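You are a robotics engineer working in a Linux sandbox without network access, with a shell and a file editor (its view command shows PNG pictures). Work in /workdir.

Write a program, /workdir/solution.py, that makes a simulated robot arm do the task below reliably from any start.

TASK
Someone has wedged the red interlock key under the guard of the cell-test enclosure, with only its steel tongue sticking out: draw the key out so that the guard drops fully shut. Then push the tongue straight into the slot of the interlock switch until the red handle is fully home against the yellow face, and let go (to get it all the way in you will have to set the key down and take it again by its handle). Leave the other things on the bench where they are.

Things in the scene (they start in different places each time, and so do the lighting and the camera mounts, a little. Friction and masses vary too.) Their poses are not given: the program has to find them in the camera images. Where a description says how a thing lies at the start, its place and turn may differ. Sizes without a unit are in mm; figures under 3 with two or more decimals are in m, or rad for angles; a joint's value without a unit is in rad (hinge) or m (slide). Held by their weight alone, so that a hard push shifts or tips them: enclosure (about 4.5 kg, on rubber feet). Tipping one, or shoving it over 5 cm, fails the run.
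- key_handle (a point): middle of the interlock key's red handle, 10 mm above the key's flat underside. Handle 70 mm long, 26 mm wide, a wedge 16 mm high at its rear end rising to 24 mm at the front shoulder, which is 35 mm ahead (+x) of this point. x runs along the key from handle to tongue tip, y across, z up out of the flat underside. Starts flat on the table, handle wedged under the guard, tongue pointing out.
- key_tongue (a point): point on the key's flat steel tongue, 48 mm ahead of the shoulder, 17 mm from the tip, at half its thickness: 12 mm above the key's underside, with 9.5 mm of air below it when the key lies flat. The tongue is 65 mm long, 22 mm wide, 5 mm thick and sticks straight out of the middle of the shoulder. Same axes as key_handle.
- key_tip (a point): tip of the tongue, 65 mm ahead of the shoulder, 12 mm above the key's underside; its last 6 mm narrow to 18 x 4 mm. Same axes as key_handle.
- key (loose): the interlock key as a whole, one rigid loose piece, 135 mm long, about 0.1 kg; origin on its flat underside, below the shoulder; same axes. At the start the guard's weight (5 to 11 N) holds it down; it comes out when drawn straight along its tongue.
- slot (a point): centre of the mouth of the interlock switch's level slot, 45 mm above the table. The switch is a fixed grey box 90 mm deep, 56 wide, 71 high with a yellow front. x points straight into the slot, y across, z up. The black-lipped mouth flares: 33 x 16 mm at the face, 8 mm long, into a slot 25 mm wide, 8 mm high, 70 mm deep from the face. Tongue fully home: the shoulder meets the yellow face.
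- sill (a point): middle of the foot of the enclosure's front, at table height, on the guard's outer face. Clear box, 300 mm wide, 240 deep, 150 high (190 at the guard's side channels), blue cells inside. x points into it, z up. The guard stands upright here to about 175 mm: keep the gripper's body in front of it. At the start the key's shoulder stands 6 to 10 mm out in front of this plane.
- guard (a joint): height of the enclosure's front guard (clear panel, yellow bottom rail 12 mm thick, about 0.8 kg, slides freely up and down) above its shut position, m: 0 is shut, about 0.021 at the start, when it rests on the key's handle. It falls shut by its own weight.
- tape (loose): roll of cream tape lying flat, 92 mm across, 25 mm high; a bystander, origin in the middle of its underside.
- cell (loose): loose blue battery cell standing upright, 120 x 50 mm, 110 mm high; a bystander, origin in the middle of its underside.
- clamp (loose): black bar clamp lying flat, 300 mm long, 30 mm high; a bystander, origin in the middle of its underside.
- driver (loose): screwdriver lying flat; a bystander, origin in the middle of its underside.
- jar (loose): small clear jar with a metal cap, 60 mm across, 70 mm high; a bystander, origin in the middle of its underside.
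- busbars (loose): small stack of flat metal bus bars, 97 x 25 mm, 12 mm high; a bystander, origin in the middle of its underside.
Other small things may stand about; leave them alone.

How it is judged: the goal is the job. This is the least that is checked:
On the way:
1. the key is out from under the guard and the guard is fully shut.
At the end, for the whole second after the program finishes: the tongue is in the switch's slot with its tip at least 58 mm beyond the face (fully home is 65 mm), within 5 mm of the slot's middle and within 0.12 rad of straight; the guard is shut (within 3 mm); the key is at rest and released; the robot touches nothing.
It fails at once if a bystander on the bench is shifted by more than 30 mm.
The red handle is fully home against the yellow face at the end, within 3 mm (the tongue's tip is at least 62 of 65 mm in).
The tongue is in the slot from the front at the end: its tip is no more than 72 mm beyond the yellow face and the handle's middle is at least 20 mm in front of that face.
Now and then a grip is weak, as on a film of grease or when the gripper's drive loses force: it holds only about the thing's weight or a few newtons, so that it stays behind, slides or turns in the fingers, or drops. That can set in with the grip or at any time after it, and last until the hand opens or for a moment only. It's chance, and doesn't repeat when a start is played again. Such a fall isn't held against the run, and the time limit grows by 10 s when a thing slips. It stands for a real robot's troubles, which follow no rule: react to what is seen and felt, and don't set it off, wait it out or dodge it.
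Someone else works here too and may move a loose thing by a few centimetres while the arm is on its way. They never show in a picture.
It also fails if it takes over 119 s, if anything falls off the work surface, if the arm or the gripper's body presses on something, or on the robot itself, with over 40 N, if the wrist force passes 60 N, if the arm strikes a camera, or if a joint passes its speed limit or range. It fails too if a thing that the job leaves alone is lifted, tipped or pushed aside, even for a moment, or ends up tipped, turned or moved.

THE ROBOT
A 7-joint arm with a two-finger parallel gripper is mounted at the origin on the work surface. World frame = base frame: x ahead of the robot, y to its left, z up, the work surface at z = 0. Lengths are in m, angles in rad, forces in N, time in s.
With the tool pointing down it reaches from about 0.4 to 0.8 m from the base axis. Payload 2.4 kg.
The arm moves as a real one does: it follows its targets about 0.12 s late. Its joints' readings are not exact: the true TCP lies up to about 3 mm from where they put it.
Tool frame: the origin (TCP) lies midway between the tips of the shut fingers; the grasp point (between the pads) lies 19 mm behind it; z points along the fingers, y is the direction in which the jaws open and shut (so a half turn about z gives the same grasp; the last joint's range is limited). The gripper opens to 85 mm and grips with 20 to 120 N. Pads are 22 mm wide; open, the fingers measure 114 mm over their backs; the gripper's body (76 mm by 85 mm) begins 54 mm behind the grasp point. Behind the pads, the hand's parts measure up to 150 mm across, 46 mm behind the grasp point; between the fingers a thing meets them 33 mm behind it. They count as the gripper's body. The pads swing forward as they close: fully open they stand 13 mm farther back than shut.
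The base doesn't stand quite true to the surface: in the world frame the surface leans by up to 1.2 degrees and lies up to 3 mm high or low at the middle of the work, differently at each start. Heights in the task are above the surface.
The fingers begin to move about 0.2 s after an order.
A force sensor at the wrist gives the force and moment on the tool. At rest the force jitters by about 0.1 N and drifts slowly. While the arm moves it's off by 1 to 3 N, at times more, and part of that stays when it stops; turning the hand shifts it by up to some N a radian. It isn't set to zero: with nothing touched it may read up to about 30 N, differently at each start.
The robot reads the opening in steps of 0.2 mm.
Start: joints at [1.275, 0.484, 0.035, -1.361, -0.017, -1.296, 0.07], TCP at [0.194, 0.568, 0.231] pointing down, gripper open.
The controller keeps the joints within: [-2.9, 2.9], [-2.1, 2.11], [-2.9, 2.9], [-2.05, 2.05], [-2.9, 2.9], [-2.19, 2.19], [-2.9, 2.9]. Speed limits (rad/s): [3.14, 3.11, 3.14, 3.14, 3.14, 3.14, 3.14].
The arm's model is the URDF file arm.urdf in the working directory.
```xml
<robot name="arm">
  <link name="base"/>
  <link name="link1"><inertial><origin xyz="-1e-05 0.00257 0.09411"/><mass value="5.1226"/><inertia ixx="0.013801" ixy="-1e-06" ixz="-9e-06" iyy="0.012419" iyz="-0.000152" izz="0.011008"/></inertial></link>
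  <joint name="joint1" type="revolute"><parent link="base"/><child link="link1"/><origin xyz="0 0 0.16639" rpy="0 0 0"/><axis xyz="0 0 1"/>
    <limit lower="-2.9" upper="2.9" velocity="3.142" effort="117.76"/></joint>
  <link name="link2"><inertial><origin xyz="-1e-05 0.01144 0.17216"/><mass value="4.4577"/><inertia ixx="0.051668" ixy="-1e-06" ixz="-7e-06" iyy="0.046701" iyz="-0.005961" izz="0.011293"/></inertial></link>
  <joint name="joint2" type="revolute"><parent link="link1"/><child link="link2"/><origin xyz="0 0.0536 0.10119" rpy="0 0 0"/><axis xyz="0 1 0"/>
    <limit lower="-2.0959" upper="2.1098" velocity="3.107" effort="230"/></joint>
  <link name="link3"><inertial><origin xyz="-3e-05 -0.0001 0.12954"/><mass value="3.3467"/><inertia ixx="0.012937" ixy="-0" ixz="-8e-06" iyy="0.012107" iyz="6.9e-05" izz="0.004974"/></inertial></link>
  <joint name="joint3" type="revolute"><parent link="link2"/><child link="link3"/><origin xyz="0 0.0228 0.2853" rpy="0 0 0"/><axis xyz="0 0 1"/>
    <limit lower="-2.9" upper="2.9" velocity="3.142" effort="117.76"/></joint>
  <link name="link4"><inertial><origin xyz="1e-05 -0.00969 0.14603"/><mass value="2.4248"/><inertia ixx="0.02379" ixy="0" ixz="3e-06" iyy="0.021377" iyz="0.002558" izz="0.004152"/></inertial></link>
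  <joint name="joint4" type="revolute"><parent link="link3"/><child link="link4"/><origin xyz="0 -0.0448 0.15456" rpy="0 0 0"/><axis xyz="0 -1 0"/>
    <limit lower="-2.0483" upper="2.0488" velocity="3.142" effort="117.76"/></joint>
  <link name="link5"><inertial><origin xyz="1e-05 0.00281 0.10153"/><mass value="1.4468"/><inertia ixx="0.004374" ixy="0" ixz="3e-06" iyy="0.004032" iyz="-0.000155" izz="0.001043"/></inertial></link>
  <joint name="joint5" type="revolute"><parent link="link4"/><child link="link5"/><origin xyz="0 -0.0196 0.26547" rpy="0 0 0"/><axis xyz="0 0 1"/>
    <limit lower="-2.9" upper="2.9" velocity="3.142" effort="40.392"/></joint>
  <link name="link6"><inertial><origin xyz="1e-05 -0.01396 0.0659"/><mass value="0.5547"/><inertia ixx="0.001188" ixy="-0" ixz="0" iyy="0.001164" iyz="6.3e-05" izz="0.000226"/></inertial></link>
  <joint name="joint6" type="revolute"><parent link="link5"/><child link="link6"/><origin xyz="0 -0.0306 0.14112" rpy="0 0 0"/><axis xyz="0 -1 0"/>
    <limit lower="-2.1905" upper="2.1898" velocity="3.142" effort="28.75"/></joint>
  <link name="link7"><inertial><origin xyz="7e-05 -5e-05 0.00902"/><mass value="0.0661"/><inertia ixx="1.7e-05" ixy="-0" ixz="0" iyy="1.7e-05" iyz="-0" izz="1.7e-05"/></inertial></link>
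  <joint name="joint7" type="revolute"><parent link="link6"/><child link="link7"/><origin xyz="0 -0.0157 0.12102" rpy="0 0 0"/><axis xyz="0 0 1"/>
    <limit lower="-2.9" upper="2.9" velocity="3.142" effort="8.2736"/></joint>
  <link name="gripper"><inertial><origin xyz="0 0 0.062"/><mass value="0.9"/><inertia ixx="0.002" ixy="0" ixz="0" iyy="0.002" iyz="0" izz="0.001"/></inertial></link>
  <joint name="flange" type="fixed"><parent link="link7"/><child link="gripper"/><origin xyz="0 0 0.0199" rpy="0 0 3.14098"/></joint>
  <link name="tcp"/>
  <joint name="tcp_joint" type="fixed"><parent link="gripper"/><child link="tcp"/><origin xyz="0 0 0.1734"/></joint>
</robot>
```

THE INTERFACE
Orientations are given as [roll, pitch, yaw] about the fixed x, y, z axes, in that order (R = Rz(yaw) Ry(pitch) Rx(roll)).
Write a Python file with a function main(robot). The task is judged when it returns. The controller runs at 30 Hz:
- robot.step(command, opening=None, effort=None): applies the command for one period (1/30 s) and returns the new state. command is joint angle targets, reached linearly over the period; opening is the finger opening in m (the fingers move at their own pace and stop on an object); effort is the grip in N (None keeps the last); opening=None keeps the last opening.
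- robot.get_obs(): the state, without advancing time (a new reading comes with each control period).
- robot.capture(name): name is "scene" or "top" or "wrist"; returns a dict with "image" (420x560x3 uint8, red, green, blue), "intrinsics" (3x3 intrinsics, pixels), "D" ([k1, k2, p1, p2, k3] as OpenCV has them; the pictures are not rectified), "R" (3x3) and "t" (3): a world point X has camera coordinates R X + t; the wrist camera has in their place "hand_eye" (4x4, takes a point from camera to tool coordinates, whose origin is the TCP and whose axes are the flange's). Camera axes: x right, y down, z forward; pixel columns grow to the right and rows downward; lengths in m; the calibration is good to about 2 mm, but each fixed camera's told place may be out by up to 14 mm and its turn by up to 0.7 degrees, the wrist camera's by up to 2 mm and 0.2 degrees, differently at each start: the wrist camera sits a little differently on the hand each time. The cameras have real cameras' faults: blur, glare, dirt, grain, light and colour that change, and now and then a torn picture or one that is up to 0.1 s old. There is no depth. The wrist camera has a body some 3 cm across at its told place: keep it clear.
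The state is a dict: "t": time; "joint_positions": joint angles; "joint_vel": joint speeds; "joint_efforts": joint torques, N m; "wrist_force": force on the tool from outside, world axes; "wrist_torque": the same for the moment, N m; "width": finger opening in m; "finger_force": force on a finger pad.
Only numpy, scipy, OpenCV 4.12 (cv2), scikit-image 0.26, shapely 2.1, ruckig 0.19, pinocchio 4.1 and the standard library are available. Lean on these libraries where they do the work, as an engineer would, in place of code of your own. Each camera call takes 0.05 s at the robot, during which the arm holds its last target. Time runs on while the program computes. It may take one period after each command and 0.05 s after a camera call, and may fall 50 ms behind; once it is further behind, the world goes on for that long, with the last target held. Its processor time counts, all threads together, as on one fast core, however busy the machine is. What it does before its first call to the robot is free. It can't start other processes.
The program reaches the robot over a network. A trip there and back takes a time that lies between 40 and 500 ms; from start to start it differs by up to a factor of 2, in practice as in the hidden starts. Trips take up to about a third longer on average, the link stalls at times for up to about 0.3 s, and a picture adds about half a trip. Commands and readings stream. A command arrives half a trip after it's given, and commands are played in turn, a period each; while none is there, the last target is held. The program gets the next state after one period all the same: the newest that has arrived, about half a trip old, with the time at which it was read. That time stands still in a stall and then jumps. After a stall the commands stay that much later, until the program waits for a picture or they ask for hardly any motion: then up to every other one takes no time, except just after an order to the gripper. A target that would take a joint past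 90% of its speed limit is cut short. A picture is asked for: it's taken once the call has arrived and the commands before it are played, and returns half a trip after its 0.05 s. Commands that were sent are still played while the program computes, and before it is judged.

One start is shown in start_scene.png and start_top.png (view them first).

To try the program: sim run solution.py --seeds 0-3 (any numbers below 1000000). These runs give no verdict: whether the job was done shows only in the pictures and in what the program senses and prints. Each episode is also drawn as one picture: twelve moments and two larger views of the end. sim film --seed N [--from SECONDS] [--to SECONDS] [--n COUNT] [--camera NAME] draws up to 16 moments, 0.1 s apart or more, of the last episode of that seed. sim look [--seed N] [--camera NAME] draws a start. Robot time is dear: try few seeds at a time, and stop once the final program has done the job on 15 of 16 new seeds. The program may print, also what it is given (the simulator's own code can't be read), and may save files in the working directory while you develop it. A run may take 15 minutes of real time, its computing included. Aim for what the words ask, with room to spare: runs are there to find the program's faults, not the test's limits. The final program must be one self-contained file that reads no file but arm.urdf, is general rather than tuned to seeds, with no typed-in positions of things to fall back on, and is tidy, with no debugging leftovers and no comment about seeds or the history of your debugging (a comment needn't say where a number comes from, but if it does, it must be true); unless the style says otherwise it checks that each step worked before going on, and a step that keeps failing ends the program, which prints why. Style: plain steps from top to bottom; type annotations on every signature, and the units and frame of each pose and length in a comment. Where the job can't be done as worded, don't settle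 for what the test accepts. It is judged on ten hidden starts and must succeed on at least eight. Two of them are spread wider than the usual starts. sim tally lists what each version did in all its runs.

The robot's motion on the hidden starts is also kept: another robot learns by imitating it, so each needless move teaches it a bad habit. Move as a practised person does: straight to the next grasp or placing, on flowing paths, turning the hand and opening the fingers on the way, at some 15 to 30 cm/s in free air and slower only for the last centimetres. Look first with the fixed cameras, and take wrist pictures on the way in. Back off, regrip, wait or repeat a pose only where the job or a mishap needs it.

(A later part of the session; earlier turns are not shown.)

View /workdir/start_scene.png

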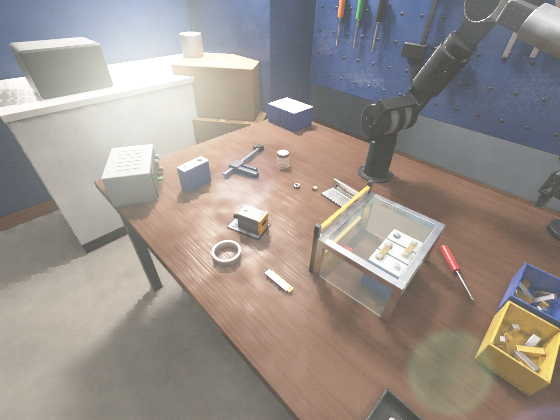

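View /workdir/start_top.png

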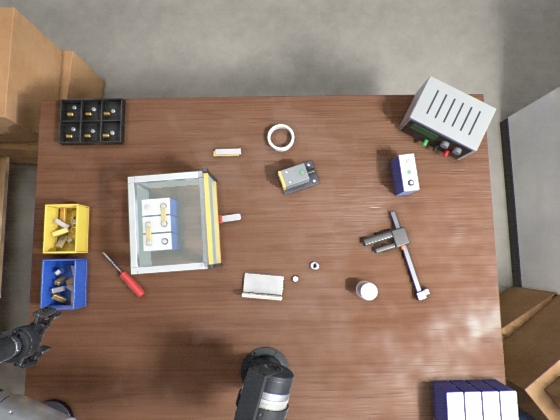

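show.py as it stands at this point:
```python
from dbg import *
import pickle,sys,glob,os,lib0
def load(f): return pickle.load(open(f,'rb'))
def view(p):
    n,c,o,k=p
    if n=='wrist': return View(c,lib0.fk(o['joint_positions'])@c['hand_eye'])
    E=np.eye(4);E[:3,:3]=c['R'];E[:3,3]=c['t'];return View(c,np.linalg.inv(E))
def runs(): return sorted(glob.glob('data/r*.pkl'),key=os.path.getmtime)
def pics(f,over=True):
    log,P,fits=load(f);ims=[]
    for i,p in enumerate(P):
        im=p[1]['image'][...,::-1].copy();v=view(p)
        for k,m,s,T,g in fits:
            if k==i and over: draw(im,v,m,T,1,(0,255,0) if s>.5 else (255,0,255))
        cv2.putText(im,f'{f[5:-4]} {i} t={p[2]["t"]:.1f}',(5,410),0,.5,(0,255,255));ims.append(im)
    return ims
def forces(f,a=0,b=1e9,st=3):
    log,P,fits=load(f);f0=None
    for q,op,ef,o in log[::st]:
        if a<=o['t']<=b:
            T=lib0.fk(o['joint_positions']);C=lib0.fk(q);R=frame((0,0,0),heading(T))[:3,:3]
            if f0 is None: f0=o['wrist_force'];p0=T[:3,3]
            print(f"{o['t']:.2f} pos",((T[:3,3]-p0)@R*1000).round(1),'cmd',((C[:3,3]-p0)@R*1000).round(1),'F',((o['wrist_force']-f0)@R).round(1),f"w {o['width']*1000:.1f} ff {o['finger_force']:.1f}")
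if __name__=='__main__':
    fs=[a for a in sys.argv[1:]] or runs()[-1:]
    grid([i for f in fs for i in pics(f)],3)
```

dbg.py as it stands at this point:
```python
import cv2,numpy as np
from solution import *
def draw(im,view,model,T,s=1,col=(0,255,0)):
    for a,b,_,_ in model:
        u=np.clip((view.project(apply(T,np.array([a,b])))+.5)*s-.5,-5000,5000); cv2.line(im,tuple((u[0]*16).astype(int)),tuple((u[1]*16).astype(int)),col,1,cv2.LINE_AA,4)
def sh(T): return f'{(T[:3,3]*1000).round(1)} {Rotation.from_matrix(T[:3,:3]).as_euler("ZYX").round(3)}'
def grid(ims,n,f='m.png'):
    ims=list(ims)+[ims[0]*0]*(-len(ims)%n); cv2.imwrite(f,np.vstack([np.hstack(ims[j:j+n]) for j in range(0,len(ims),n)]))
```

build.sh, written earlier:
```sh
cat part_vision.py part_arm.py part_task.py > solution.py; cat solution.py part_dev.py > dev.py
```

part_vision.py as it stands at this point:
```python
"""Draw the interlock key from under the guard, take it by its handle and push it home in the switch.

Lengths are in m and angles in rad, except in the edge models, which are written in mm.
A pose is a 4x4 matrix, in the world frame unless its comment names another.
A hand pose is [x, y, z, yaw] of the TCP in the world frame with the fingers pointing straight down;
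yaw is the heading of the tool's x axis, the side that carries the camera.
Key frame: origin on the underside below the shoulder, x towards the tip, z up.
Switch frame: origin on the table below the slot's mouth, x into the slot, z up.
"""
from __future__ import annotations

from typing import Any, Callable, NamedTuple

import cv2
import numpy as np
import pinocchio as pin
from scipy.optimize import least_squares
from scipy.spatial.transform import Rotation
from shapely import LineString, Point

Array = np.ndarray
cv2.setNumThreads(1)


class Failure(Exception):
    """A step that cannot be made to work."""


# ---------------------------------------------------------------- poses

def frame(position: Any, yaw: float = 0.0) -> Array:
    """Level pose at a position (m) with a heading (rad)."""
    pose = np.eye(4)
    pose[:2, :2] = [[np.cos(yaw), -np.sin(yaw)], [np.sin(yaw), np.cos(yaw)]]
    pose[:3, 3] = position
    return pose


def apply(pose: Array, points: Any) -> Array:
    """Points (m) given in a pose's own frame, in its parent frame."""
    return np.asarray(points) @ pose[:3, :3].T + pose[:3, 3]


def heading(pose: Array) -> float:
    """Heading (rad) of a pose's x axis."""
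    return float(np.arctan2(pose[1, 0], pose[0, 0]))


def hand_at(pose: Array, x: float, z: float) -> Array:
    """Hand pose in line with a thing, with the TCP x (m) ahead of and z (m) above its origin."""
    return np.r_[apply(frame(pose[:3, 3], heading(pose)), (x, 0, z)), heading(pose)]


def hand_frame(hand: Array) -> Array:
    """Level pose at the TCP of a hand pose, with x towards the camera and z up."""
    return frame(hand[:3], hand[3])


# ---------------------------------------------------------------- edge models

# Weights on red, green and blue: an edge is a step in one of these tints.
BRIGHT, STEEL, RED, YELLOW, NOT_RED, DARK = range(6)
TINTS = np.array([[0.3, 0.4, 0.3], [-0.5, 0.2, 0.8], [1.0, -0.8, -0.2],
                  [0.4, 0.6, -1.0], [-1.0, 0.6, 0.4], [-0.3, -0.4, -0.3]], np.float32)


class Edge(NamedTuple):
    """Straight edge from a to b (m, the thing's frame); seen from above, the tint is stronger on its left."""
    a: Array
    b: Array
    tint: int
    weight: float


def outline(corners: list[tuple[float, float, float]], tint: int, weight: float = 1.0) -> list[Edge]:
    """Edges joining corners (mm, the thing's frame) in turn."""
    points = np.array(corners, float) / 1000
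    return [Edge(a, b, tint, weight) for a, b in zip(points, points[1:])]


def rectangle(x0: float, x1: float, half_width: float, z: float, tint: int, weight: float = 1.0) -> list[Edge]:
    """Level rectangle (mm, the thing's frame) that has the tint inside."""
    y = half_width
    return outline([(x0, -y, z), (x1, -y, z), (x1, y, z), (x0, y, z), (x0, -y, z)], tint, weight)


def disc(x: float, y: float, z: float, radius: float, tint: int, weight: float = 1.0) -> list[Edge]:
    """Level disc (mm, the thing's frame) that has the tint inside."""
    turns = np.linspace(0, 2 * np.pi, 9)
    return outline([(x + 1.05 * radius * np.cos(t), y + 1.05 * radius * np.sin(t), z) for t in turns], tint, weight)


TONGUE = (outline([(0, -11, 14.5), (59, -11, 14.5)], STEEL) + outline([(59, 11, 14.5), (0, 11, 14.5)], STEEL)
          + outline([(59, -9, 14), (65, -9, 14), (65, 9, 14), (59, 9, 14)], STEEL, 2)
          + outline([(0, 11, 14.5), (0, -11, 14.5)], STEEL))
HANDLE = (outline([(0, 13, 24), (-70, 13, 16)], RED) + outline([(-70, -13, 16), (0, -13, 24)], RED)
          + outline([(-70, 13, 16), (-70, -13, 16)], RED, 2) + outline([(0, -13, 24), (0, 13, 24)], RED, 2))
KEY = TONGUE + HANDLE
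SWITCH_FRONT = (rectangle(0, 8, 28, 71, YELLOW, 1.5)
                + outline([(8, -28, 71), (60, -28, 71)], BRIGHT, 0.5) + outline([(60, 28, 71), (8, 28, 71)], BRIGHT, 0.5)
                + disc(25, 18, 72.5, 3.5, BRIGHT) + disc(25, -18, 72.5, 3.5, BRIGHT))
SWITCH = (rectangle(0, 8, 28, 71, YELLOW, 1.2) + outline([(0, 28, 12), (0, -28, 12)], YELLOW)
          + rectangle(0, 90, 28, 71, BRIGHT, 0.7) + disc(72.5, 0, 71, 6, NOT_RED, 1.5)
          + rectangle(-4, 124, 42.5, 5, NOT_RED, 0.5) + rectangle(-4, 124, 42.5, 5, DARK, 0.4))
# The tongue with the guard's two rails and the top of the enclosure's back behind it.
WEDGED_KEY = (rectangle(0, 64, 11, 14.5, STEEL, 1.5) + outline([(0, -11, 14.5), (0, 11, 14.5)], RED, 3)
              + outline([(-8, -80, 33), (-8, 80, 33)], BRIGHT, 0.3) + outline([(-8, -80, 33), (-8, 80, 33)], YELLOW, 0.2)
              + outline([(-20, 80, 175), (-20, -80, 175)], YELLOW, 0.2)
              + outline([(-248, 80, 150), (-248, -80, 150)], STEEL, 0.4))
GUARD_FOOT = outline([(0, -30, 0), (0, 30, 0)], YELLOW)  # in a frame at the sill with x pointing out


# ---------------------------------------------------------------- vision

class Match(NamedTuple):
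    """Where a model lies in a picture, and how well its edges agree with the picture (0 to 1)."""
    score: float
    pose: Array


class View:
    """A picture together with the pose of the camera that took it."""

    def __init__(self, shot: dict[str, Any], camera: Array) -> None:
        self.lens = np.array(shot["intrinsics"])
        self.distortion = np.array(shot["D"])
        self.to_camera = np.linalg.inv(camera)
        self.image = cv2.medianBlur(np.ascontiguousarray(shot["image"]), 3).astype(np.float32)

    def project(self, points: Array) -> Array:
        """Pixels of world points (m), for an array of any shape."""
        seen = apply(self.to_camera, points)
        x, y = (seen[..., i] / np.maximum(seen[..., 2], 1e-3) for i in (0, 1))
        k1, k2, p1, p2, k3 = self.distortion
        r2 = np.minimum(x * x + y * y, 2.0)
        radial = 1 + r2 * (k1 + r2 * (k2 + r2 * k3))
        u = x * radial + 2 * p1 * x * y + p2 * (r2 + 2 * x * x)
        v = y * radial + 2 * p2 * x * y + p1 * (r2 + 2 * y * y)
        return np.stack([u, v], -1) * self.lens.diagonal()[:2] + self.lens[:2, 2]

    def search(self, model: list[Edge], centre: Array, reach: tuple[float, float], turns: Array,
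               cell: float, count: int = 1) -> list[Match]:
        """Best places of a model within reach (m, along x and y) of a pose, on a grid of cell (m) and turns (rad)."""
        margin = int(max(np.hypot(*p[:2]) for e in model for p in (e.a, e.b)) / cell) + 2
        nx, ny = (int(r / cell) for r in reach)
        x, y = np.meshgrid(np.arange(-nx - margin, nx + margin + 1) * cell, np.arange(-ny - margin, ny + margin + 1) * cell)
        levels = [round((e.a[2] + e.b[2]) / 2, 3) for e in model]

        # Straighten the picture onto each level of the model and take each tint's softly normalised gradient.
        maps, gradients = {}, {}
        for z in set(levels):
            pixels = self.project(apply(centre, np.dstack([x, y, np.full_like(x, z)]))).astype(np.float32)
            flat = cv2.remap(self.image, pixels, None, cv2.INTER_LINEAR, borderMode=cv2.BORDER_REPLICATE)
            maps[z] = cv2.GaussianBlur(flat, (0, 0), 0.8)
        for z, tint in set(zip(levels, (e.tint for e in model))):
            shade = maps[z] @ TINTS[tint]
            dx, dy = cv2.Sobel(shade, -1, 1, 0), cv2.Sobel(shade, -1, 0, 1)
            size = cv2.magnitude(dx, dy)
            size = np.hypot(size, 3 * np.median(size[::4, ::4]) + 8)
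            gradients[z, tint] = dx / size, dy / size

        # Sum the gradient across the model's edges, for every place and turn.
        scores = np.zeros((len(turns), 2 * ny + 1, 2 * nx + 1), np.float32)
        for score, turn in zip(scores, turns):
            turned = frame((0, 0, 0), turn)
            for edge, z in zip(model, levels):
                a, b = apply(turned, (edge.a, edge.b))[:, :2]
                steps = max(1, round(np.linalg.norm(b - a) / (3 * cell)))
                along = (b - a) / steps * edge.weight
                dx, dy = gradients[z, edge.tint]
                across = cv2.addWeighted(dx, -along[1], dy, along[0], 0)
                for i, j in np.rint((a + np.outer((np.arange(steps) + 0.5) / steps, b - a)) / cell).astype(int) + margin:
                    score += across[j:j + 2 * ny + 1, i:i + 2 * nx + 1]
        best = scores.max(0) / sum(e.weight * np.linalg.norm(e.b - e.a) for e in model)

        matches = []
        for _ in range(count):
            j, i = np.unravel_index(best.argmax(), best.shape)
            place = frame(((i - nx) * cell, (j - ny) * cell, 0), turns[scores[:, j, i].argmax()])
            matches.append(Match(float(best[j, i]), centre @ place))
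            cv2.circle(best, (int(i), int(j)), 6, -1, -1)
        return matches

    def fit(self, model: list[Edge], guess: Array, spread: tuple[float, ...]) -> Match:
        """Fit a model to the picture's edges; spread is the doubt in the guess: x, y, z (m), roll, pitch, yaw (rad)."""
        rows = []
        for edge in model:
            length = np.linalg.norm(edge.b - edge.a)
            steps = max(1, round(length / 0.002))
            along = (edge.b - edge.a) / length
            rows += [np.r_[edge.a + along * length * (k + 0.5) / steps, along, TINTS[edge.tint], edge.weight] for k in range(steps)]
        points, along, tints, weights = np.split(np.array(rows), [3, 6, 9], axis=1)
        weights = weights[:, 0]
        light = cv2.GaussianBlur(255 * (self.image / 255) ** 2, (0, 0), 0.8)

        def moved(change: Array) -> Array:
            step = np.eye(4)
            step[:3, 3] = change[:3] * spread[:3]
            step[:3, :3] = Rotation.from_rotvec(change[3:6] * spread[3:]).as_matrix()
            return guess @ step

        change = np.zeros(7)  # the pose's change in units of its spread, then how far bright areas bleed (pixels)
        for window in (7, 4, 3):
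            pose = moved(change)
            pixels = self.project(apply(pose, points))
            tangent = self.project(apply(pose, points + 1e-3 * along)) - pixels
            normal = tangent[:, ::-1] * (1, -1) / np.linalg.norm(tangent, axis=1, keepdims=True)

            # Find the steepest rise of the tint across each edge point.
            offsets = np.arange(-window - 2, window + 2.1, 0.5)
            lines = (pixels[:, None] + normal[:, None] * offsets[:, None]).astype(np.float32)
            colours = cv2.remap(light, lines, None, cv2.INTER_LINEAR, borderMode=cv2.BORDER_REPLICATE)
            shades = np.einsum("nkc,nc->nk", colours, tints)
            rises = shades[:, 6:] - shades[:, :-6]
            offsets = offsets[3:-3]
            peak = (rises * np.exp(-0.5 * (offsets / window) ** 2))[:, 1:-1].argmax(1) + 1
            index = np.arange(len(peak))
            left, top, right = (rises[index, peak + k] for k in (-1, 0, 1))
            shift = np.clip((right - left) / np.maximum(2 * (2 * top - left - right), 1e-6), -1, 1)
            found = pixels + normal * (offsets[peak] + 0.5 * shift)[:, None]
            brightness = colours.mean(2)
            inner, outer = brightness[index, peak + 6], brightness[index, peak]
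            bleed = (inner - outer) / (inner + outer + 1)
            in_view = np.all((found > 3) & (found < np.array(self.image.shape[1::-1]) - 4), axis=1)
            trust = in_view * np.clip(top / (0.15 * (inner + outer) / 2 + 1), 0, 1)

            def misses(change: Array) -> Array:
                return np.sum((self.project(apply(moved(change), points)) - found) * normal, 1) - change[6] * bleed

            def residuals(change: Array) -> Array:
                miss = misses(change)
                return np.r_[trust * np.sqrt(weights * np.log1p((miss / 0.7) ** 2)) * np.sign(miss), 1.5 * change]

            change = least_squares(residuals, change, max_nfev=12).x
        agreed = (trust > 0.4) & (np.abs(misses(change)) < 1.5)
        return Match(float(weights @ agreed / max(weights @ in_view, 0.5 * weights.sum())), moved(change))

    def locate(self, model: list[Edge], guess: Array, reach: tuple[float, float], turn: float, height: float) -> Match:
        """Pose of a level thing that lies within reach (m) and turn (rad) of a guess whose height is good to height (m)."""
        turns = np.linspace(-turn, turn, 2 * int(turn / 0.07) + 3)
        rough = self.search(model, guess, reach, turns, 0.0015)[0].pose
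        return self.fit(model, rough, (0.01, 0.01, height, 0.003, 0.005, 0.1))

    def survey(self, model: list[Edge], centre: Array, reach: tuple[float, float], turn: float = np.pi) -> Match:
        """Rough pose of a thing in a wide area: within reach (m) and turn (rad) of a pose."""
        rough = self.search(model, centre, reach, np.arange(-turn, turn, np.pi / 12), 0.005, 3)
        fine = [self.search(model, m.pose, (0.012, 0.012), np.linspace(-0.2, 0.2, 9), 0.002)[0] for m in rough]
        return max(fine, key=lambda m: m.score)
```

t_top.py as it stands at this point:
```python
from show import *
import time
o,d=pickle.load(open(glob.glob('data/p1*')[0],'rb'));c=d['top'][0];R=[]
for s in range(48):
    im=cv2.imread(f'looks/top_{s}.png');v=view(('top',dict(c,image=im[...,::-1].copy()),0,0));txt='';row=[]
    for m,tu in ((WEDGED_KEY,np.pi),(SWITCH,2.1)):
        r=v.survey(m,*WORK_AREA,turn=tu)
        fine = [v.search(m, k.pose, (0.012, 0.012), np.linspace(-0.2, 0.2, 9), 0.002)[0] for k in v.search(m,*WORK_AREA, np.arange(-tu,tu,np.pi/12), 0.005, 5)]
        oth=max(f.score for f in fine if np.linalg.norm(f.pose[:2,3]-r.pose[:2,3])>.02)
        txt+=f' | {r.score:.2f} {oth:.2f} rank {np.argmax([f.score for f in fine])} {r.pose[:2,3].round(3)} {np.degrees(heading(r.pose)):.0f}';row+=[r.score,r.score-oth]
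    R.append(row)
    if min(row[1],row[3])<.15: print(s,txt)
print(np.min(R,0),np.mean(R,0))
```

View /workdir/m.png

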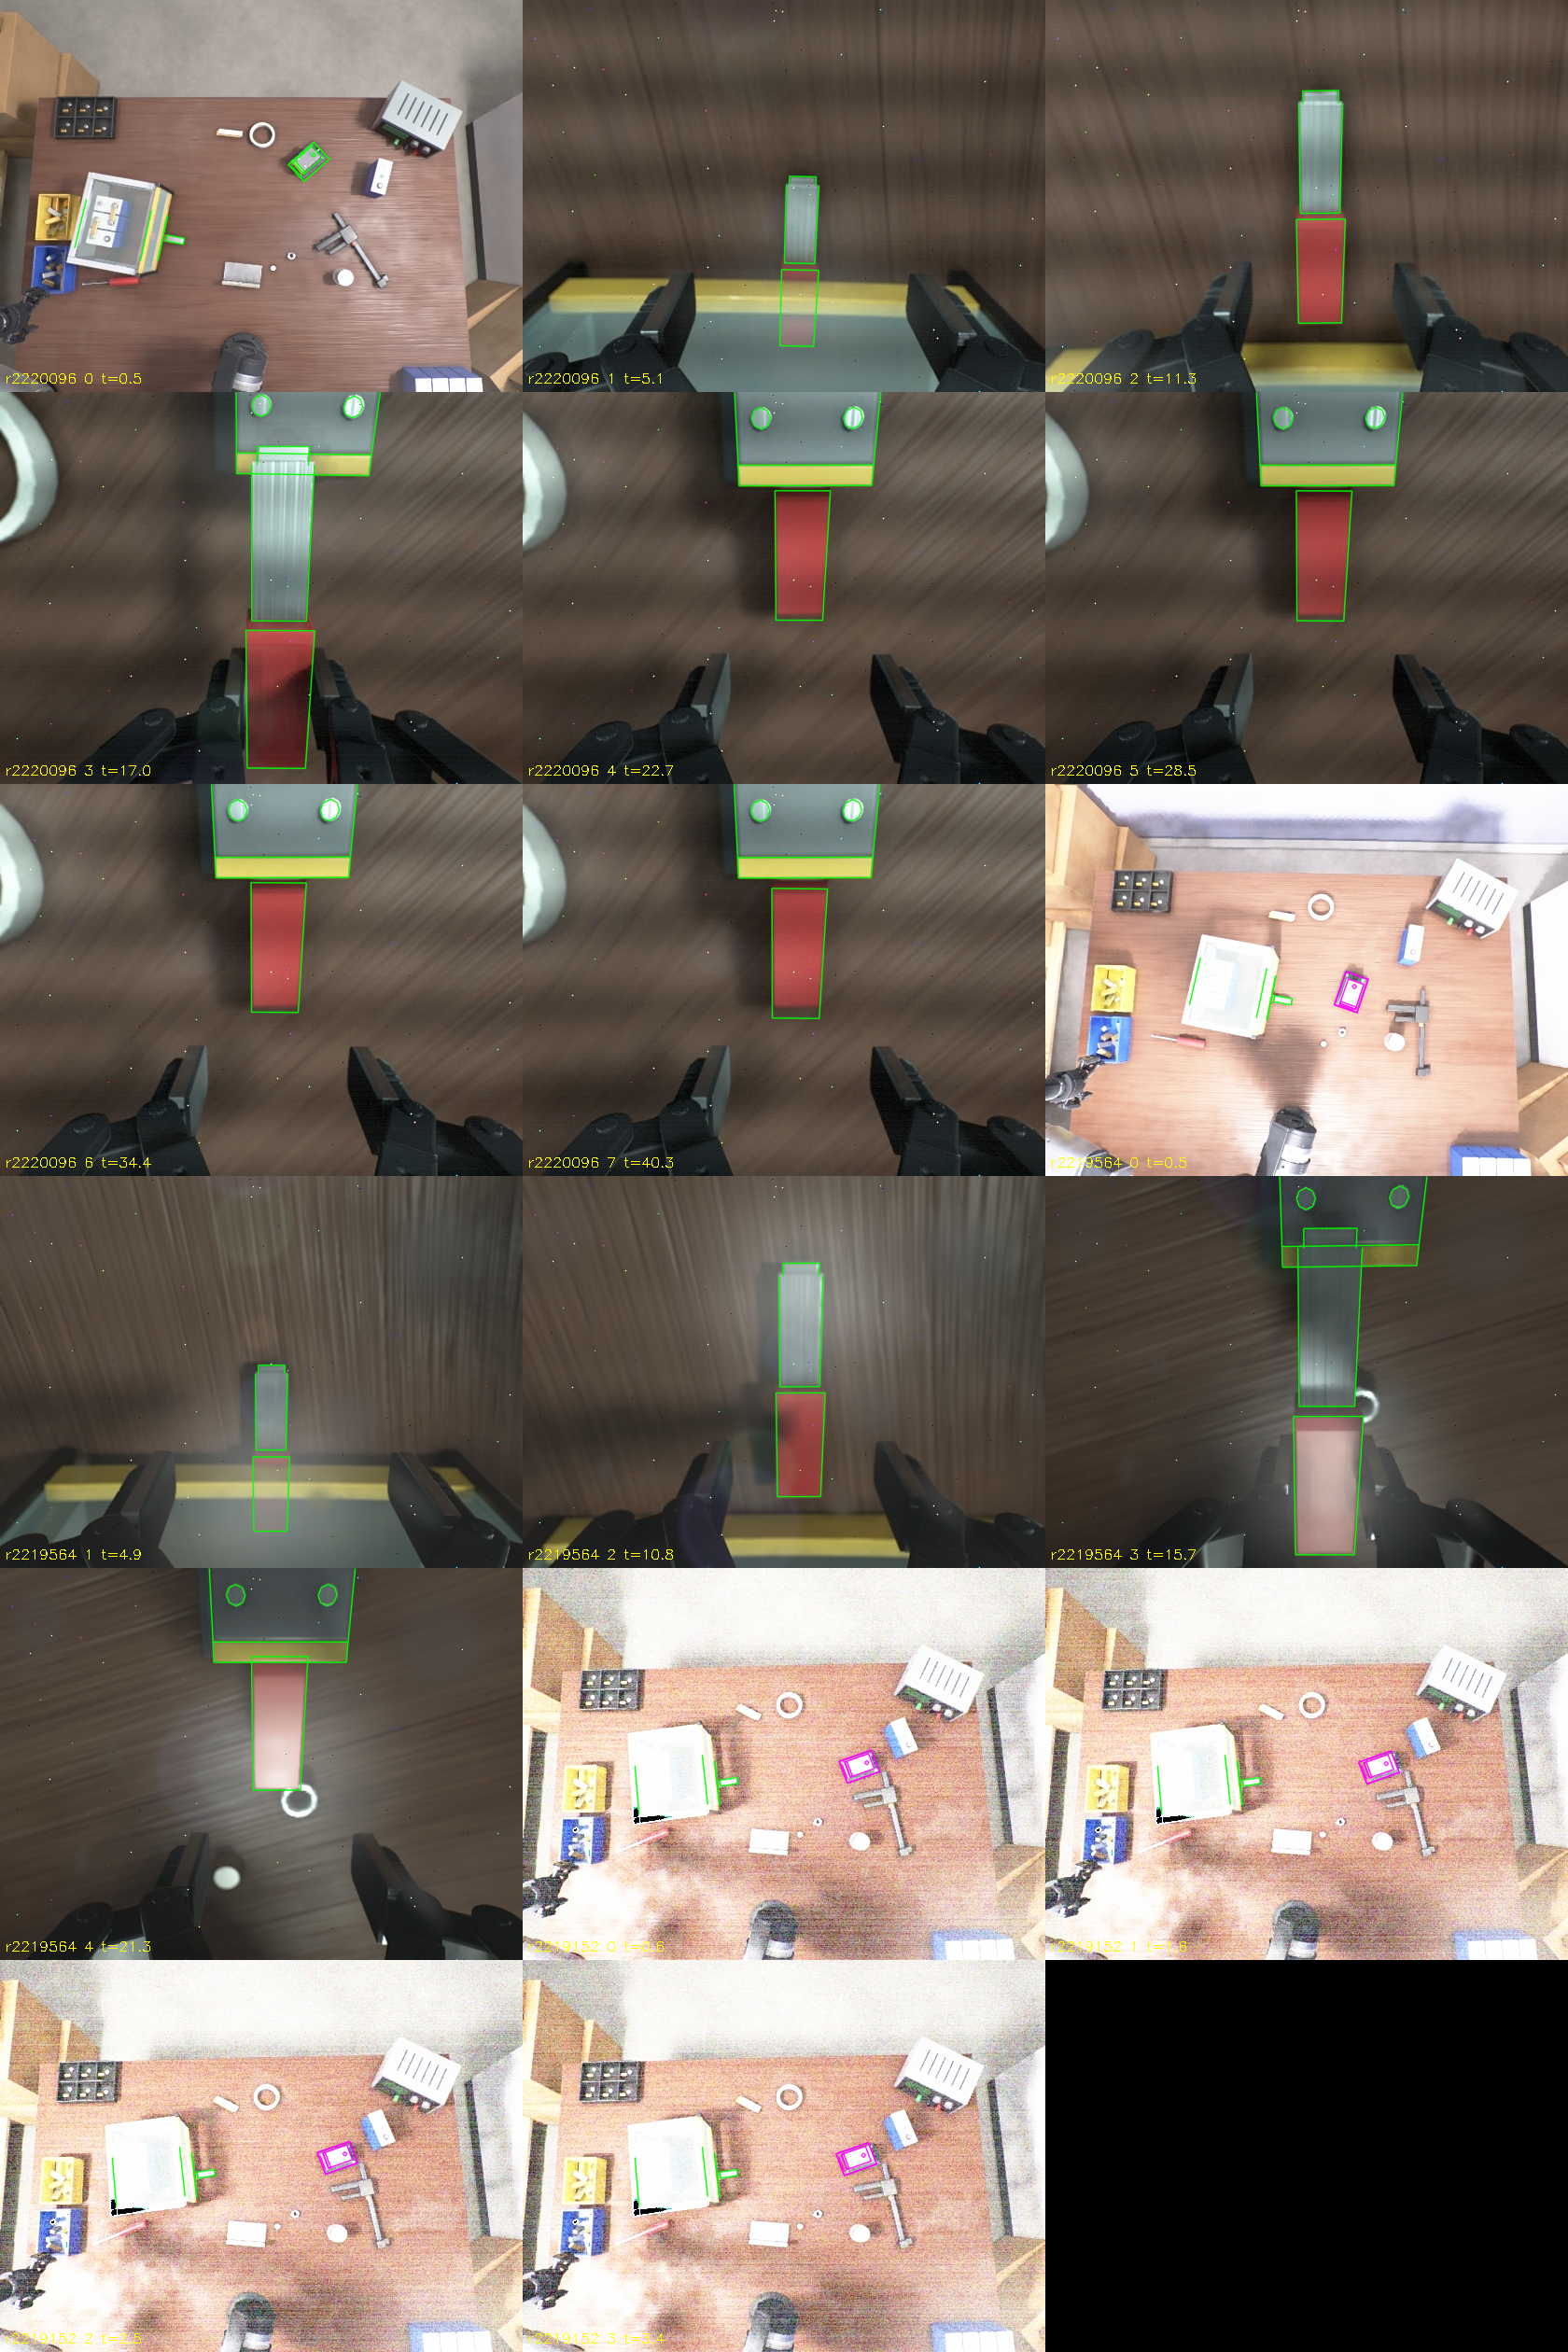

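```bash
cd /workdir; python -c "
from show import *
def crop(f,i,x,y,w=200,h=260):
    log,P,fits=load(f)
    im=cv2.medianBlur(P[i][1]['image'][...,::-1].copy(),3)[y:y+h,x:x+w]
    L=np.log(im.astype(np.float32)[...,::-1]+8);c=np.clip(128+100*(L@TINTS[RED]),0,255).astype(np.uint8);yl=np.clip(128+100*(L@TINTS[YELLOW]),0,255).astype(np.uint8)
    return cv2.resize(np.vstack([((im/255.)**.7*255).astype(np.uint8),np.dstack([c if y<100 else yl]*3)]),None,fx=2.2,fy=2.2,interpolation=cv2.INTER_CUBIC)
a,b='data/r2220096.pkl','data/r2219564.pkl'
cv2.imwrite('m.png',np.hstack([crop(a,4,200,20),crop(b,4,200,20),crop(a,2,200,160),crop(b,2,200,160)]))
forces(a,17,22,4)"; for s in 9 18 0 33 45 37; do f=$(sim look --seed $s --camera scene | awk '{print $2}'); mv $f looks/scene_$s.png; done; python -c "
from dbg import *
grid([cv2.imread(f'looks/scene_{s}.png') for s in (9,18,0,33,45,37)],3,'m1.png')"
```

View /workdir/m.png

View /workdir/m1.png

```text
17.12 pos [0. 0. 0.] cmd [-0.1 -0.2 -0.3] F [0. 0. 0.] w 25.2 ff 29.5
17.26 pos [-0.   0.1 -0.2] cmd [-5.8 -2.7 -2.7] F [ 0.1  0.1 -0. ] w 25.2 ff 29.5
17.37 pos [-0.1  0.2 -0.3] cmd [-15.9  -7.3 -10.1] F [-0.1  0.2 -0.2] w 25.2 ff 29.5
17.57 pos [-0.   0.2 -0.3] cmd [-18.8  -8.6 -23.9] F [-0.1  0.1 -0.2] w 25.2 ff 29.5
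17.69 pos [-0.1  0.2 -0.3] cmd [-18.8  -8.6 -39.6] F [-0.2  0.2 -0.1] w 25.2 ff 29.5
17.78 pos [-0.1  0.3 -0.3] cmd [-17.5  -8.7 -49.5] F [ 0.  -0.  -0.1] w 25.2 ff 29.5
17.94 pos [-5.3 -2.  -3.6] cmd [-14.4  -8.8 -50.8] F [ 0.6 -0.1  0.3] w 25.2 ff 29.5
18.07 pos [-15.3  -7.1 -10.3] cmd [-11.   -9.  -50.8] F [-0.  -0.3 -0.1] w 25.2 ff 29.5
18.23 pos [-18.5  -7.9 -23.4] cmd [ -7.6  -9.  -50.8] F [ 0.3  0.1 -0.1] w 25.2 ff 29.5
18.29 pos [-18.7  -8.2 -30.9] cmd [ -4.3  -9.1 -50.8] F [-0.2 -0.1 -0.2] w 25.2 ff 29.5
18.43 pos [-18.7  -8.3 -43.5] cmd [ -1.   -9.1 -50.8] F [ 0.3  0.4 -0.5] w 25.2 ff 29.5
18.64 pos [-15.7  -9.4 -51.7] cmd [  2.4  -9.1 -50.8] F [ 0.1  0.1 -0.3] w 25.2 ff 29.5
18.77 pos [-11.1  -8.6 -50.7] cmd [  5.7  -9.1 -50.8] F [-0.2  0.2 -0.2] w 25.2 ff 29.5
18.85 pos [ -9.1  -8.8 -50.5] cmd [ 10.2  -9.2 -50.8] F [-0.   0.3 -0.1] w 25.2 ff 29.5
18.98 pos [ -5.8  -9.1 -50.7] cmd [ 16.4  -9.2 -50.8] F [-0.1  0.3  0. ] w 25.2 ff 29.5
19.12 pos [ -2.5  -9.1 -50.8] cmd [ 23.1  -9.3 -51. ] F [ 0.1  0.2 -0.1] w 25.2 ff 29.5
19.27 pos [  1.2  -9.1 -50.8] cmd [ 29.8  -9.4 -51.3] F [ 0.2  0.5 -0.3] w 25.2 ff 29.5
19.40 pos [  4.5  -9.2 -50.8] cmd [ 36.4  -9.4 -51.7] F [-0.4  0.3  0.3] w 25.2 ff 29.5
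19.58 pos [ 10.3  -9.1 -50.7] cmd [ 43.1  -9.5 -52. ] F [-0.2  0.5 -0.1] w 25.2 ff 29.5
19.65 pos [ 13.2  -9.1 -50.7] cmd [ 49.7  -9.6 -52.4] F [-0.   0.2 -0.3] w 25.2 ff 29.5
19.78 pos [ 19.9  -9.3 -50.9] cmd [ 55.9  -9.6 -52.7] F [-0.1 -0.2 -0.2] w 25.2 ff 29.5
19.98 pos [ 29.5  -9.4 -51.3] cmd [ 58.5  -9.6 -52.9] F [-0.   0.3 -0.2] w 25.2 ff 29.5
20.10 pos [ 35.7  -9.5 -51.7] cmd [ 58.6  -9.6 -52.9] F [-0.2  0.2 -1.1] w 25.2 ff 29.5
20.23 pos [ 42.3  -9.5 -52.1] cmd [ 58.6  -9.6 -52.9] F [0.  0.8 0.1] w 25.2 ff 29.5
20.37 pos [ 48.9  -9.5 -52.4] cmd [ 58.6  -9.6 -52.9] F [-0.4  0.6 -0.1] w 25.2 ff 29.5
20.42 pos [ 51.4  -9.6 -52.5] cmd [ 58.6  -9.6 -52.9] F [-0.3  0.6  0.3] w 25.2 ff 29.5
20.55 pos [ 54.4  -9.7 -53.3] cmd [ 58.6  -9.6 -52.9] F [-9.4  0.5  1.5] w 25.2 ff 30.0
20.74 pos [ 54.4  -9.7 -53.7] cmd [ 58.6  -9.6 -52.9] F [-11.8  -1.1   3. ] w 25.2 ff 30.1
20.91 pos [ 58.1  -8.9 -52.9] cmd [ 58.6  -9.6 -52.3] F [-0.1  0.3  1.4] w 43.6 ff 0.0
20.96 pos [ 58.4  -9.  -52.8] cmd [ 58.5  -9.6 -45.6] F [-0.1  0.2  1.4] w 50.9 ff 0.0
21.03 pos [ 58.6  -9.4 -52.8] cmd [ 55.4  -9.5 -30.9] F [-0.1  0.1  1.2] w 59.8 ff 0.0
21.29 pos [ 58.9  -9.5 -52.8] cmd [ 43.3  -9.3 -18.2] F [-0.1  0.3  1.1] w 60.0 ff 0.0
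21.42 pos [ 59.   -9.6 -52.8] cmd [ 24.7  -8.9 -10.3] F [0.1 0.3 1.1] w 60.0 ff 0.0
21.57 pos [ 58.6 -10.3 -50.2] cmd [ 9.9 -8.6 -4.8] F [-0.1  0.   0.4] w 60.0 ff 0.0
21.70 pos [ 58.3 -10.4 -38.5] cmd [ 4.6 -8.5 -2.9] F [0.3 0.4 1.1] w 60.0 ff 0.0
21.84 pos [ 56.5  -9.7 -29.4] cmd [ 4.2 -8.5 -2.7] F [1.  0.3 0.2] w 60.0 ff 0.0
21.98 pos [ 42.7  -9.6 -17.7] cmd [ 4.2 -8.5 -2.7] F [ 1.3 -0.3  1.5] w 60.0 ff 0.0
```

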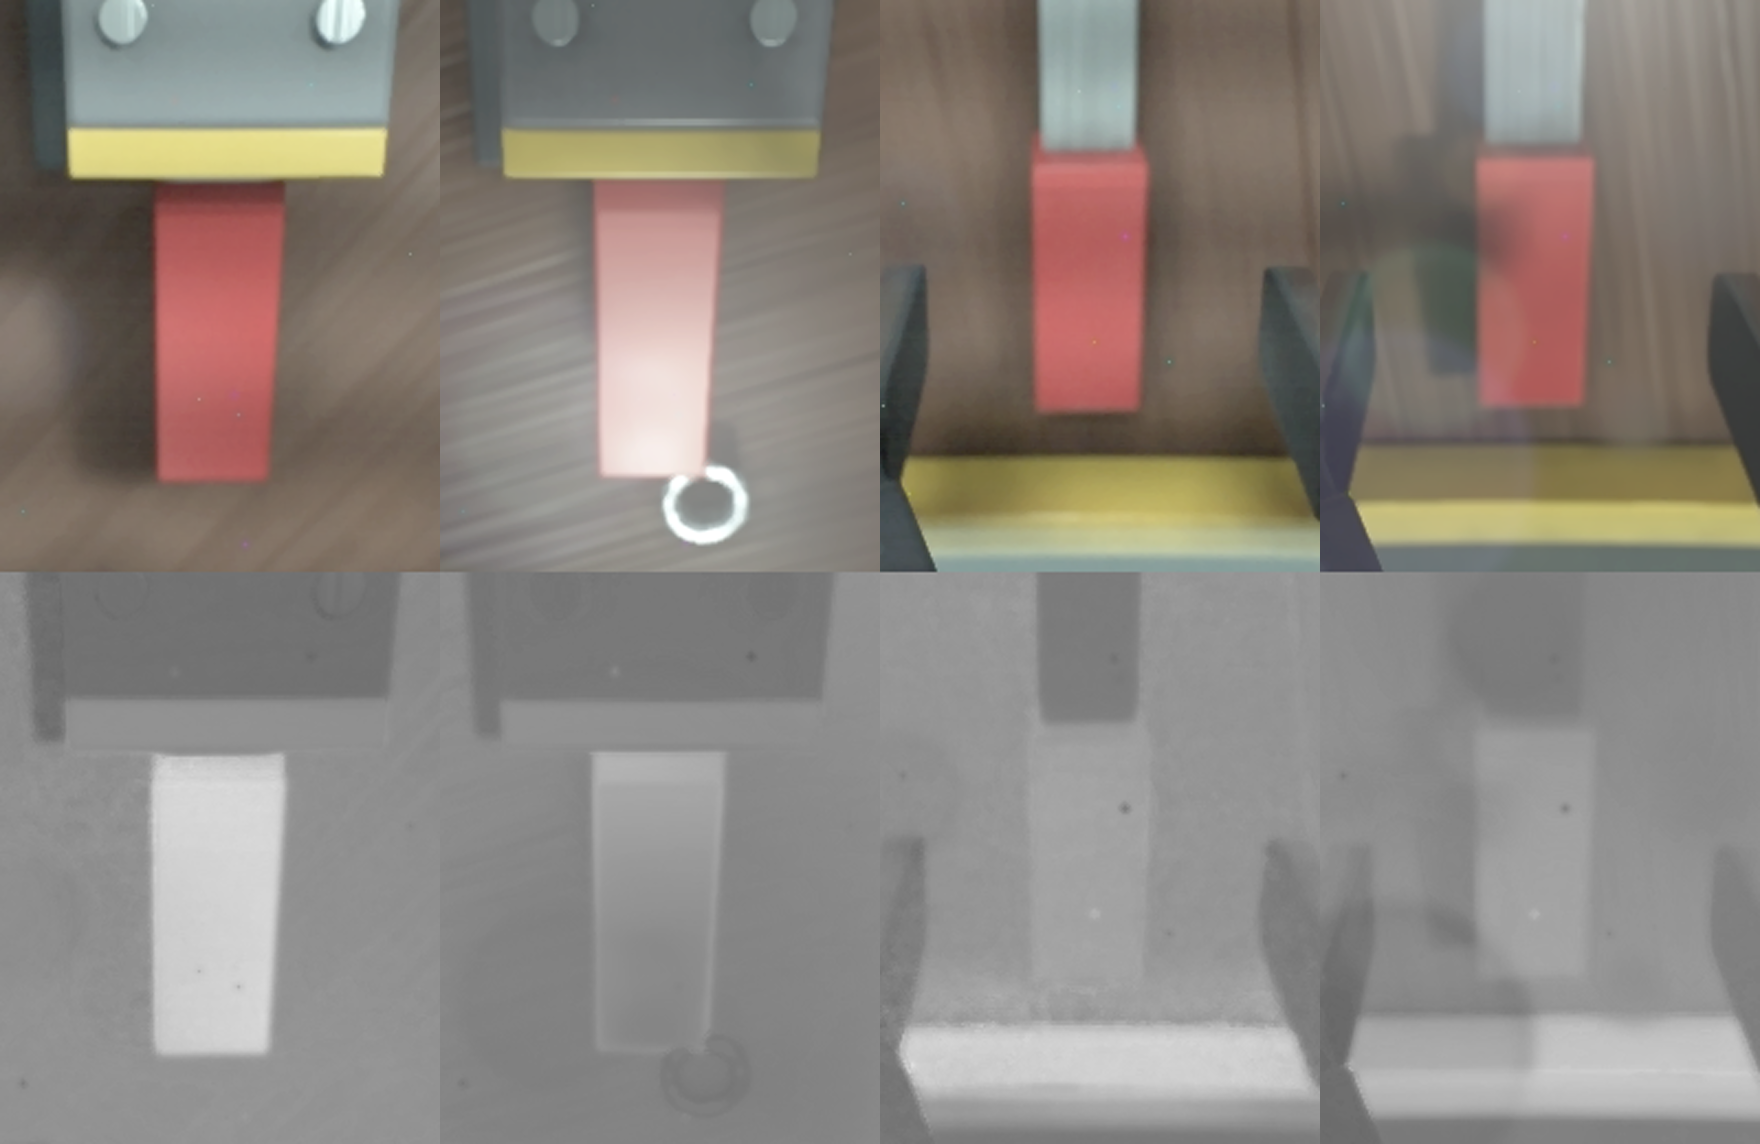

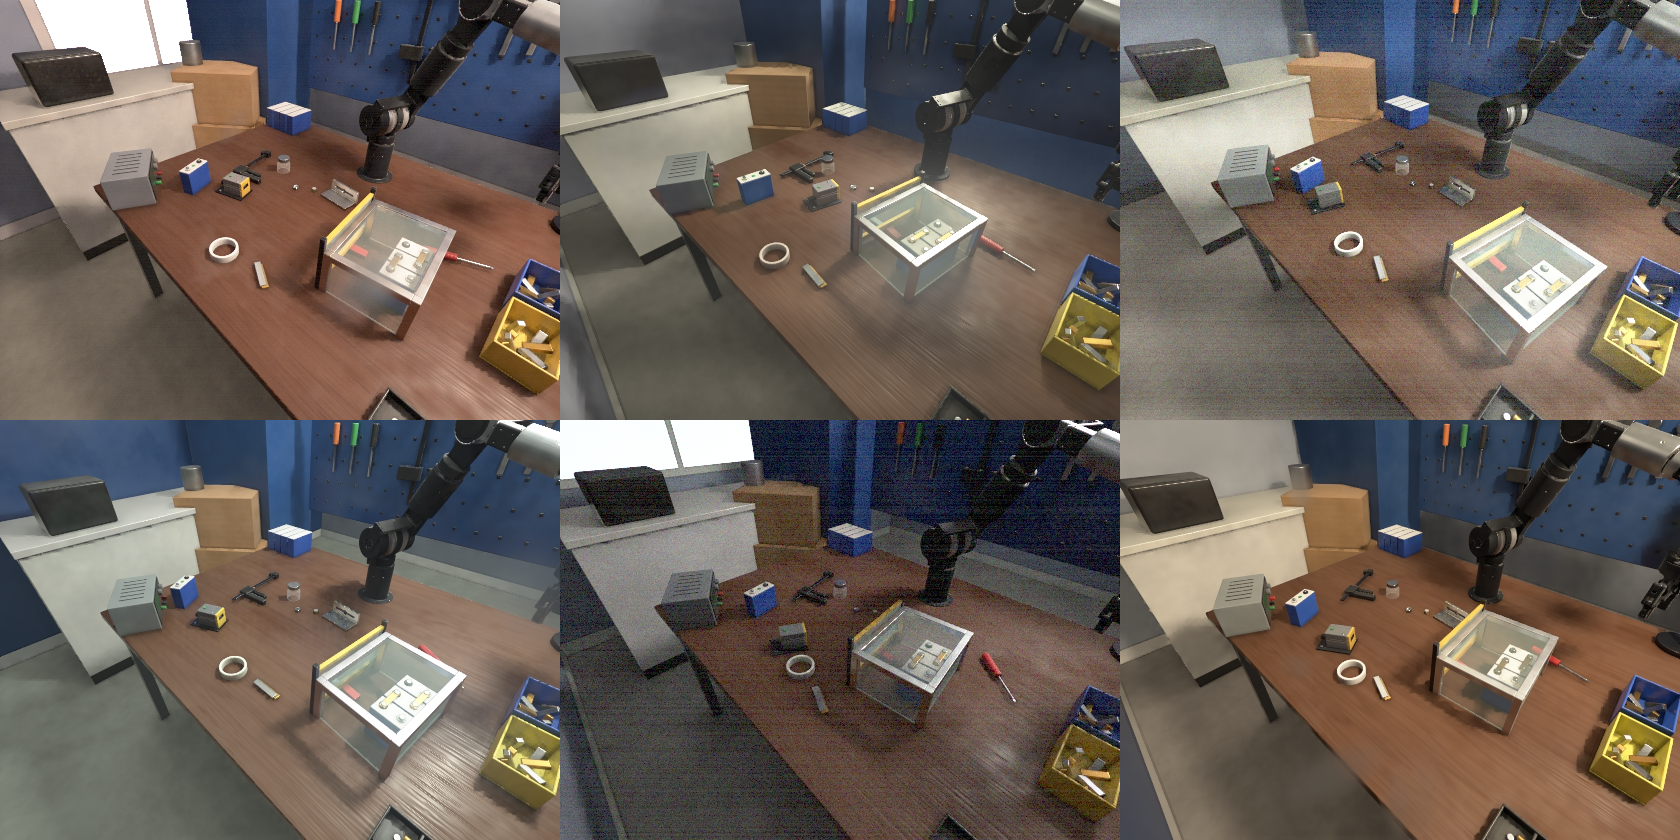

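```bash
cd /workdir; python - <<'E'
s=open('part_vision.py').read()
a=s.index('# Weights on red');b=s.index('class Edge')
s=s[:a]+'''# An edge is a step in a tint: weights on red, green, blue and on two colour ratios that shadows do not change.
BRIGHT, DARK, STEEL, RED, NOT_RED, YELLOW, RED_HUE, YELLOW_HUE = range(8)
TINTS = np.array([[0.3, 0.4, 0.3, 0, 0], [-0.3, -0.4, -0.3, 0, 0], [-0.5, 0.2, 0.8, 0, 0], [1, -0.8, -0.2, 0, 0],
                  [-1, 0.6, 0.4, 0, 0], [0.4, 0.6, -1, 0, 0], [0, 0, 0, 1, 0], [0, 0, 0, 0, 1]], np.float32)


'''+s[b:]
s=s.replace('''        self.image = cv2.medianBlur(np.ascontiguousarray(shot["image"]), 3).astype(np.float32)
''','''        colours = cv2.medianBlur(np.ascontiguousarray(shot["image"]), 3).astype(np.float32)
        ratios = -80 * np.diff(np.log(colours + 8), axis=2)  # red to green, green to blue
        self.image = np.dstack([colours, ratios])
        self.light = cv2.GaussianBlur(np.dstack([colours ** 2 / 255, ratios]), (0, 0), 0.8)  # roughly without gamma
''')
s=s.replace("        light = cv2.GaussianBlur(255 * (self.image / 255) ** 2, (0, 0), 0.8)\n","").replace("cv2.remap(light,","cv2.remap(self.light,").replace("[3, 6, 9]","[3, 6, 11]").replace("colours.mean(2)","colours[..., :3].mean(2)")
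s=s.replace("KEY = TONGUE + HANDLE\n","KEY = TONGUE + HANDLE\nSEATED_HANDLE = [edge._replace(tint=RED_HUE) for edge in HANDLE]\n").replace("(0, 30, 0)], YELLOW)","(0, 30, 0)], YELLOW_HUE)")
s=s.replace('''turn: float, height: float) -> Match:
        """Pose of a level thing that lies within reach (m) and turn (rad) of a guess whose height is good to height (m)."""''','''turn: float,
               height: float, pitch: float = 0.005) -> Match:
        """Pose of a thing within reach (m) and turn (rad) of a guess, with some doubt in height (m) and pitch (rad)."""''').replace("(0.01, 0.01, height, 0.003, 0.005, 0.1)","(0.01, 0.01, height, 0.003, pitch, 0.1)")
open('part_vision.py','w').write(s)
E
sh build.sh; cat > t4.py <<'E'
from show import *
for f in ('data/r2220096.pkl','data/r2219564.pkl','data/r2215383.pkl'):
    log,P,fits=load(f)
    sw=[T for k,m,s,T,g in fits if len(m)==22][0]
    for k in range(len(P)):
        if k>=4 and f!='data/r2215383.pkl':
            v=view(P[k]);home=sw@frame((0,0,.033));r=v.locate(SEATED_HANDLE,home@frame((-.025,0,0)),(.033,.006),.04,.001,.03)
            face=v.fit(SWITCH_FRONT,sw,(0.002, 0.002, 0.001, 0.003, 0.003, 0.01));print(k,round(r.score,2),sh(np.linalg.inv(face.pose)@r.pose),apply(np.linalg.inv(face.pose)@r.pose,(0,0,.024))[0])
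    sill=[T for k,m,s,T,g in fits if k==1][0]@frame((-.008,0,0))
    for k in (1,2 if f!='data/r2215383.pkl' else 4): print('guard',k,[round(view(P[k]).search(GUARD_FOOT, sill @ frame((0, 0, z)), (0.005, 0.0), np.zeros(1), 0.0015)[0].score,2) for z in (0,.02)])
o,d=pickle.load(open(glob.glob('data/p1*')[0],'rb'));c=d['top'][0]
SIDE=rectangle(0,8,28,71,YELLOW_HUE,1.5)+rectangle(0,8,28,71,YELLOW,1)+outline([(8,-28,71),(90,-28,71),(90,28,71),(8,28,71)],STEEL,.5)
for s in (9,18,0,33,45,37):
    v=view(('top',dict(c,image=cv2.imread(f'looks/top_{s}.png')[...,::-1].copy()),0,0))
    w=view(('top',dict(d['scene'][0],image=cv2.imread(f'looks/scene_{s}.png')[...,::-1].copy()),0,0))
    for k in v.search(SWITCH,*WORK_AREA, np.arange(-2.1,2.1,np.pi/12), 0.005, 4):
        m=v.search(SWITCH, k.pose, (0.012, 0.012), np.linspace(-0.2, 0.2, 9), 0.002)[0]
        print(s,round(m.score,2),sh(m.pose),[round(w.search(M,m.pose,(.08,.08),np.linspace(-.15,.15,3),.004)[0].score,2) for M in (SWITCH,SIDE)])
    for k in v.search(WEDGED_KEY,*WORK_AREA, np.arange(-np.pi,np.pi,np.pi/12), 0.005, 3):
        m=v.search(WEDGED_KEY, k.pose, (0.012, 0.012), np.linspace(-0.2, 0.2, 9), 0.002)[0];print('     key',round(m.score,2),sh(m.pose))
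E
python t4.py
```

```text
4 1.0 [ 0.5  0.4 32.7] [ 0.    -0.067 -0.   ] -0.001119654588114543
5 1.0 [ 0.6  0.7 32.6] [-0.005 -0.067  0.   ] -0.0010582198562089362
6 1.0 [ 0.6  0.9 33. ] [-0.003 -0.069  0.   ] -0.0010192135921680194
7 1.0 [ 0.6  1.4 33. ] [-0.005 -0.069  0.   ] -0.0010742949332652595
guard 1 [0.03, 0.95]
guard 2 [0.93, -0.04]
4 0.75 [-0.6 -0.5 33.9] [ 0.002  0.    -0.   ] -0.0006218261180988632
guard 1 [-0.06, 0.84]
guard 2 [0.84, 0.61]
guard 1 [0.03, 0.91]
guard 4 [0.75, 0.93]
9 0.33 [ 516.6 -252.9    0. ] [-1.265  0.     0.   ] [0.72, 0.7]
9 0.22 [ 410. -330.    0.] [-1.315  0.     0.   ] [0.18, 0.27]
9 0.29 [ 545.5 -341.9    0. ] [1.877 0.    0.   ] [0.36, 0.38]
9 0.25 [412. 190.   0.] [1.565 0.    0.   ] [0.25, 0.67]
     key 0.71 [483.  196.7   0. ] [-1.459  0.     0.   ]
     key 0.57 [494.  138.9   0. ] [1.833 0.    0.   ]
     key 0.46 [ 425. -285.    0.] [-1.471  0.     0.   ]
18 0.37 [ 606.1 -403.9    0. ] [-0.267  0.     0.   ] [0.29, 0.4]
18 0.39 [ 446.1 -171.1    0. ] [-0.367  0.     0.   ] [0.67, 0.9]
18 0.3 [ 637.8 -411.     0. ] [-0.267  0.     0.   ] [0.29, 0.39]
18 0.25 [375.  109.1   0. ] [1.465 0.    0.   ] [0.27, 0.58]
     key 0.69 [482.6  83.6   0. ] [-1.783  0.     0.   ]
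     key 0.66 [ 615.1 -372.8    0. ] [-1.783  0.     0.   ]
     key 0.6 [ 400. -349.    0.] [-1.621  0.     0.   ]
0 0.54 [ 610.3 -278.5    0. ] [-0.367  0.     0.   ] [0.57, 0.7]
0 0.34 [414. 312.   0.] [1.465 0.    0.   ] [0.23, 0.55]
0 0.3 [666.4 302.5   0. ] [1.353 0.    0.   ] [0.18, 0.45]
0 0.34 [ 595. -475.    0.] [0.206 0.    0.   ] [0.27, 0.26]
     key 0.78 [483.1 300.5   0. ] [-1.783  0.     0.   ]
     key 0.6 [468.9 234.    0. ] [1.359 0.    0.   ]
     key 0.55 [ 433. -451.    0.] [2.992 0.    0.   ]
33 0.55 [ 639.9 -317.9    0. ] [-1.215  0.     0.   ] [0.69, 0.82]
33 0.3 [734.6 237.4   0. ] [1.403 0.    0.   ] [0.16, 0.33]
33 0.29 [473. 234.   0.] [1.465 0.    0.   ] [0.23, 0.65]
33 0.26 [446.5 283.6   0. ] [-0.467  0.     0.   ] [0.21, 0.25]
     key 0.76 [594. 216.   0.] [-1.671  0.     0.   ]
     key 0.61 [586. 150.   0.] [1.421 0.    0.   ]
     key 0.52 [ 377. -335.    0.] [-1.621  0.     0.   ]
45 0.54 [ 625.9 -155.8    0. ] [-0.529  0.     0.   ] [0.5, 0.57]
45 0.33 [ 565.6 -474.1    0. ] [0.206 0.    0.   ] [0.27, 0.24]
45 0.31 [ 391.9 -339.5    0. ] [-1.315  0.     0.   ] [0.23, 0.28]
45 0.3 [663. 100.   0.] [1.615 0.    0.   ] [0.13, 0.25]
     key 0.82 [493.  60.   0.] [-1.471  0.     0.   ]
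     key 0.62 [501.  -3.   0.] [1.721 0.    0.   ]
     key 0.52 [ 366.9 -329.5    0. ] [-1.359  0.     0.   ]
37 0.56 [ 643.7 -162.5    0. ] [-1.003  0.     0.   ] [0.79, 0.84]
37 0.34 [ 658.  -149.9    0. ] [-1.426  0.     0.   ] [0.58, 0.56]
37 0.35 [ 695.2 -242.     0. ] [2.189 0.    0.   ] [0.38, 0.47]
37 0.31 [ 635.1 -452.1    0. ] [-1.265  0.     0.   ] [0.24, 0.31]
     key 0.79 [466. 147.   0.] [-1.521  0.     0.   ]
     key 0.63 [689.1   9.4   0. ] [1.209 0.    0.   ]
     key 0.58 [ 727. -429.    0.] [-3.142  0.     0.   ]
```

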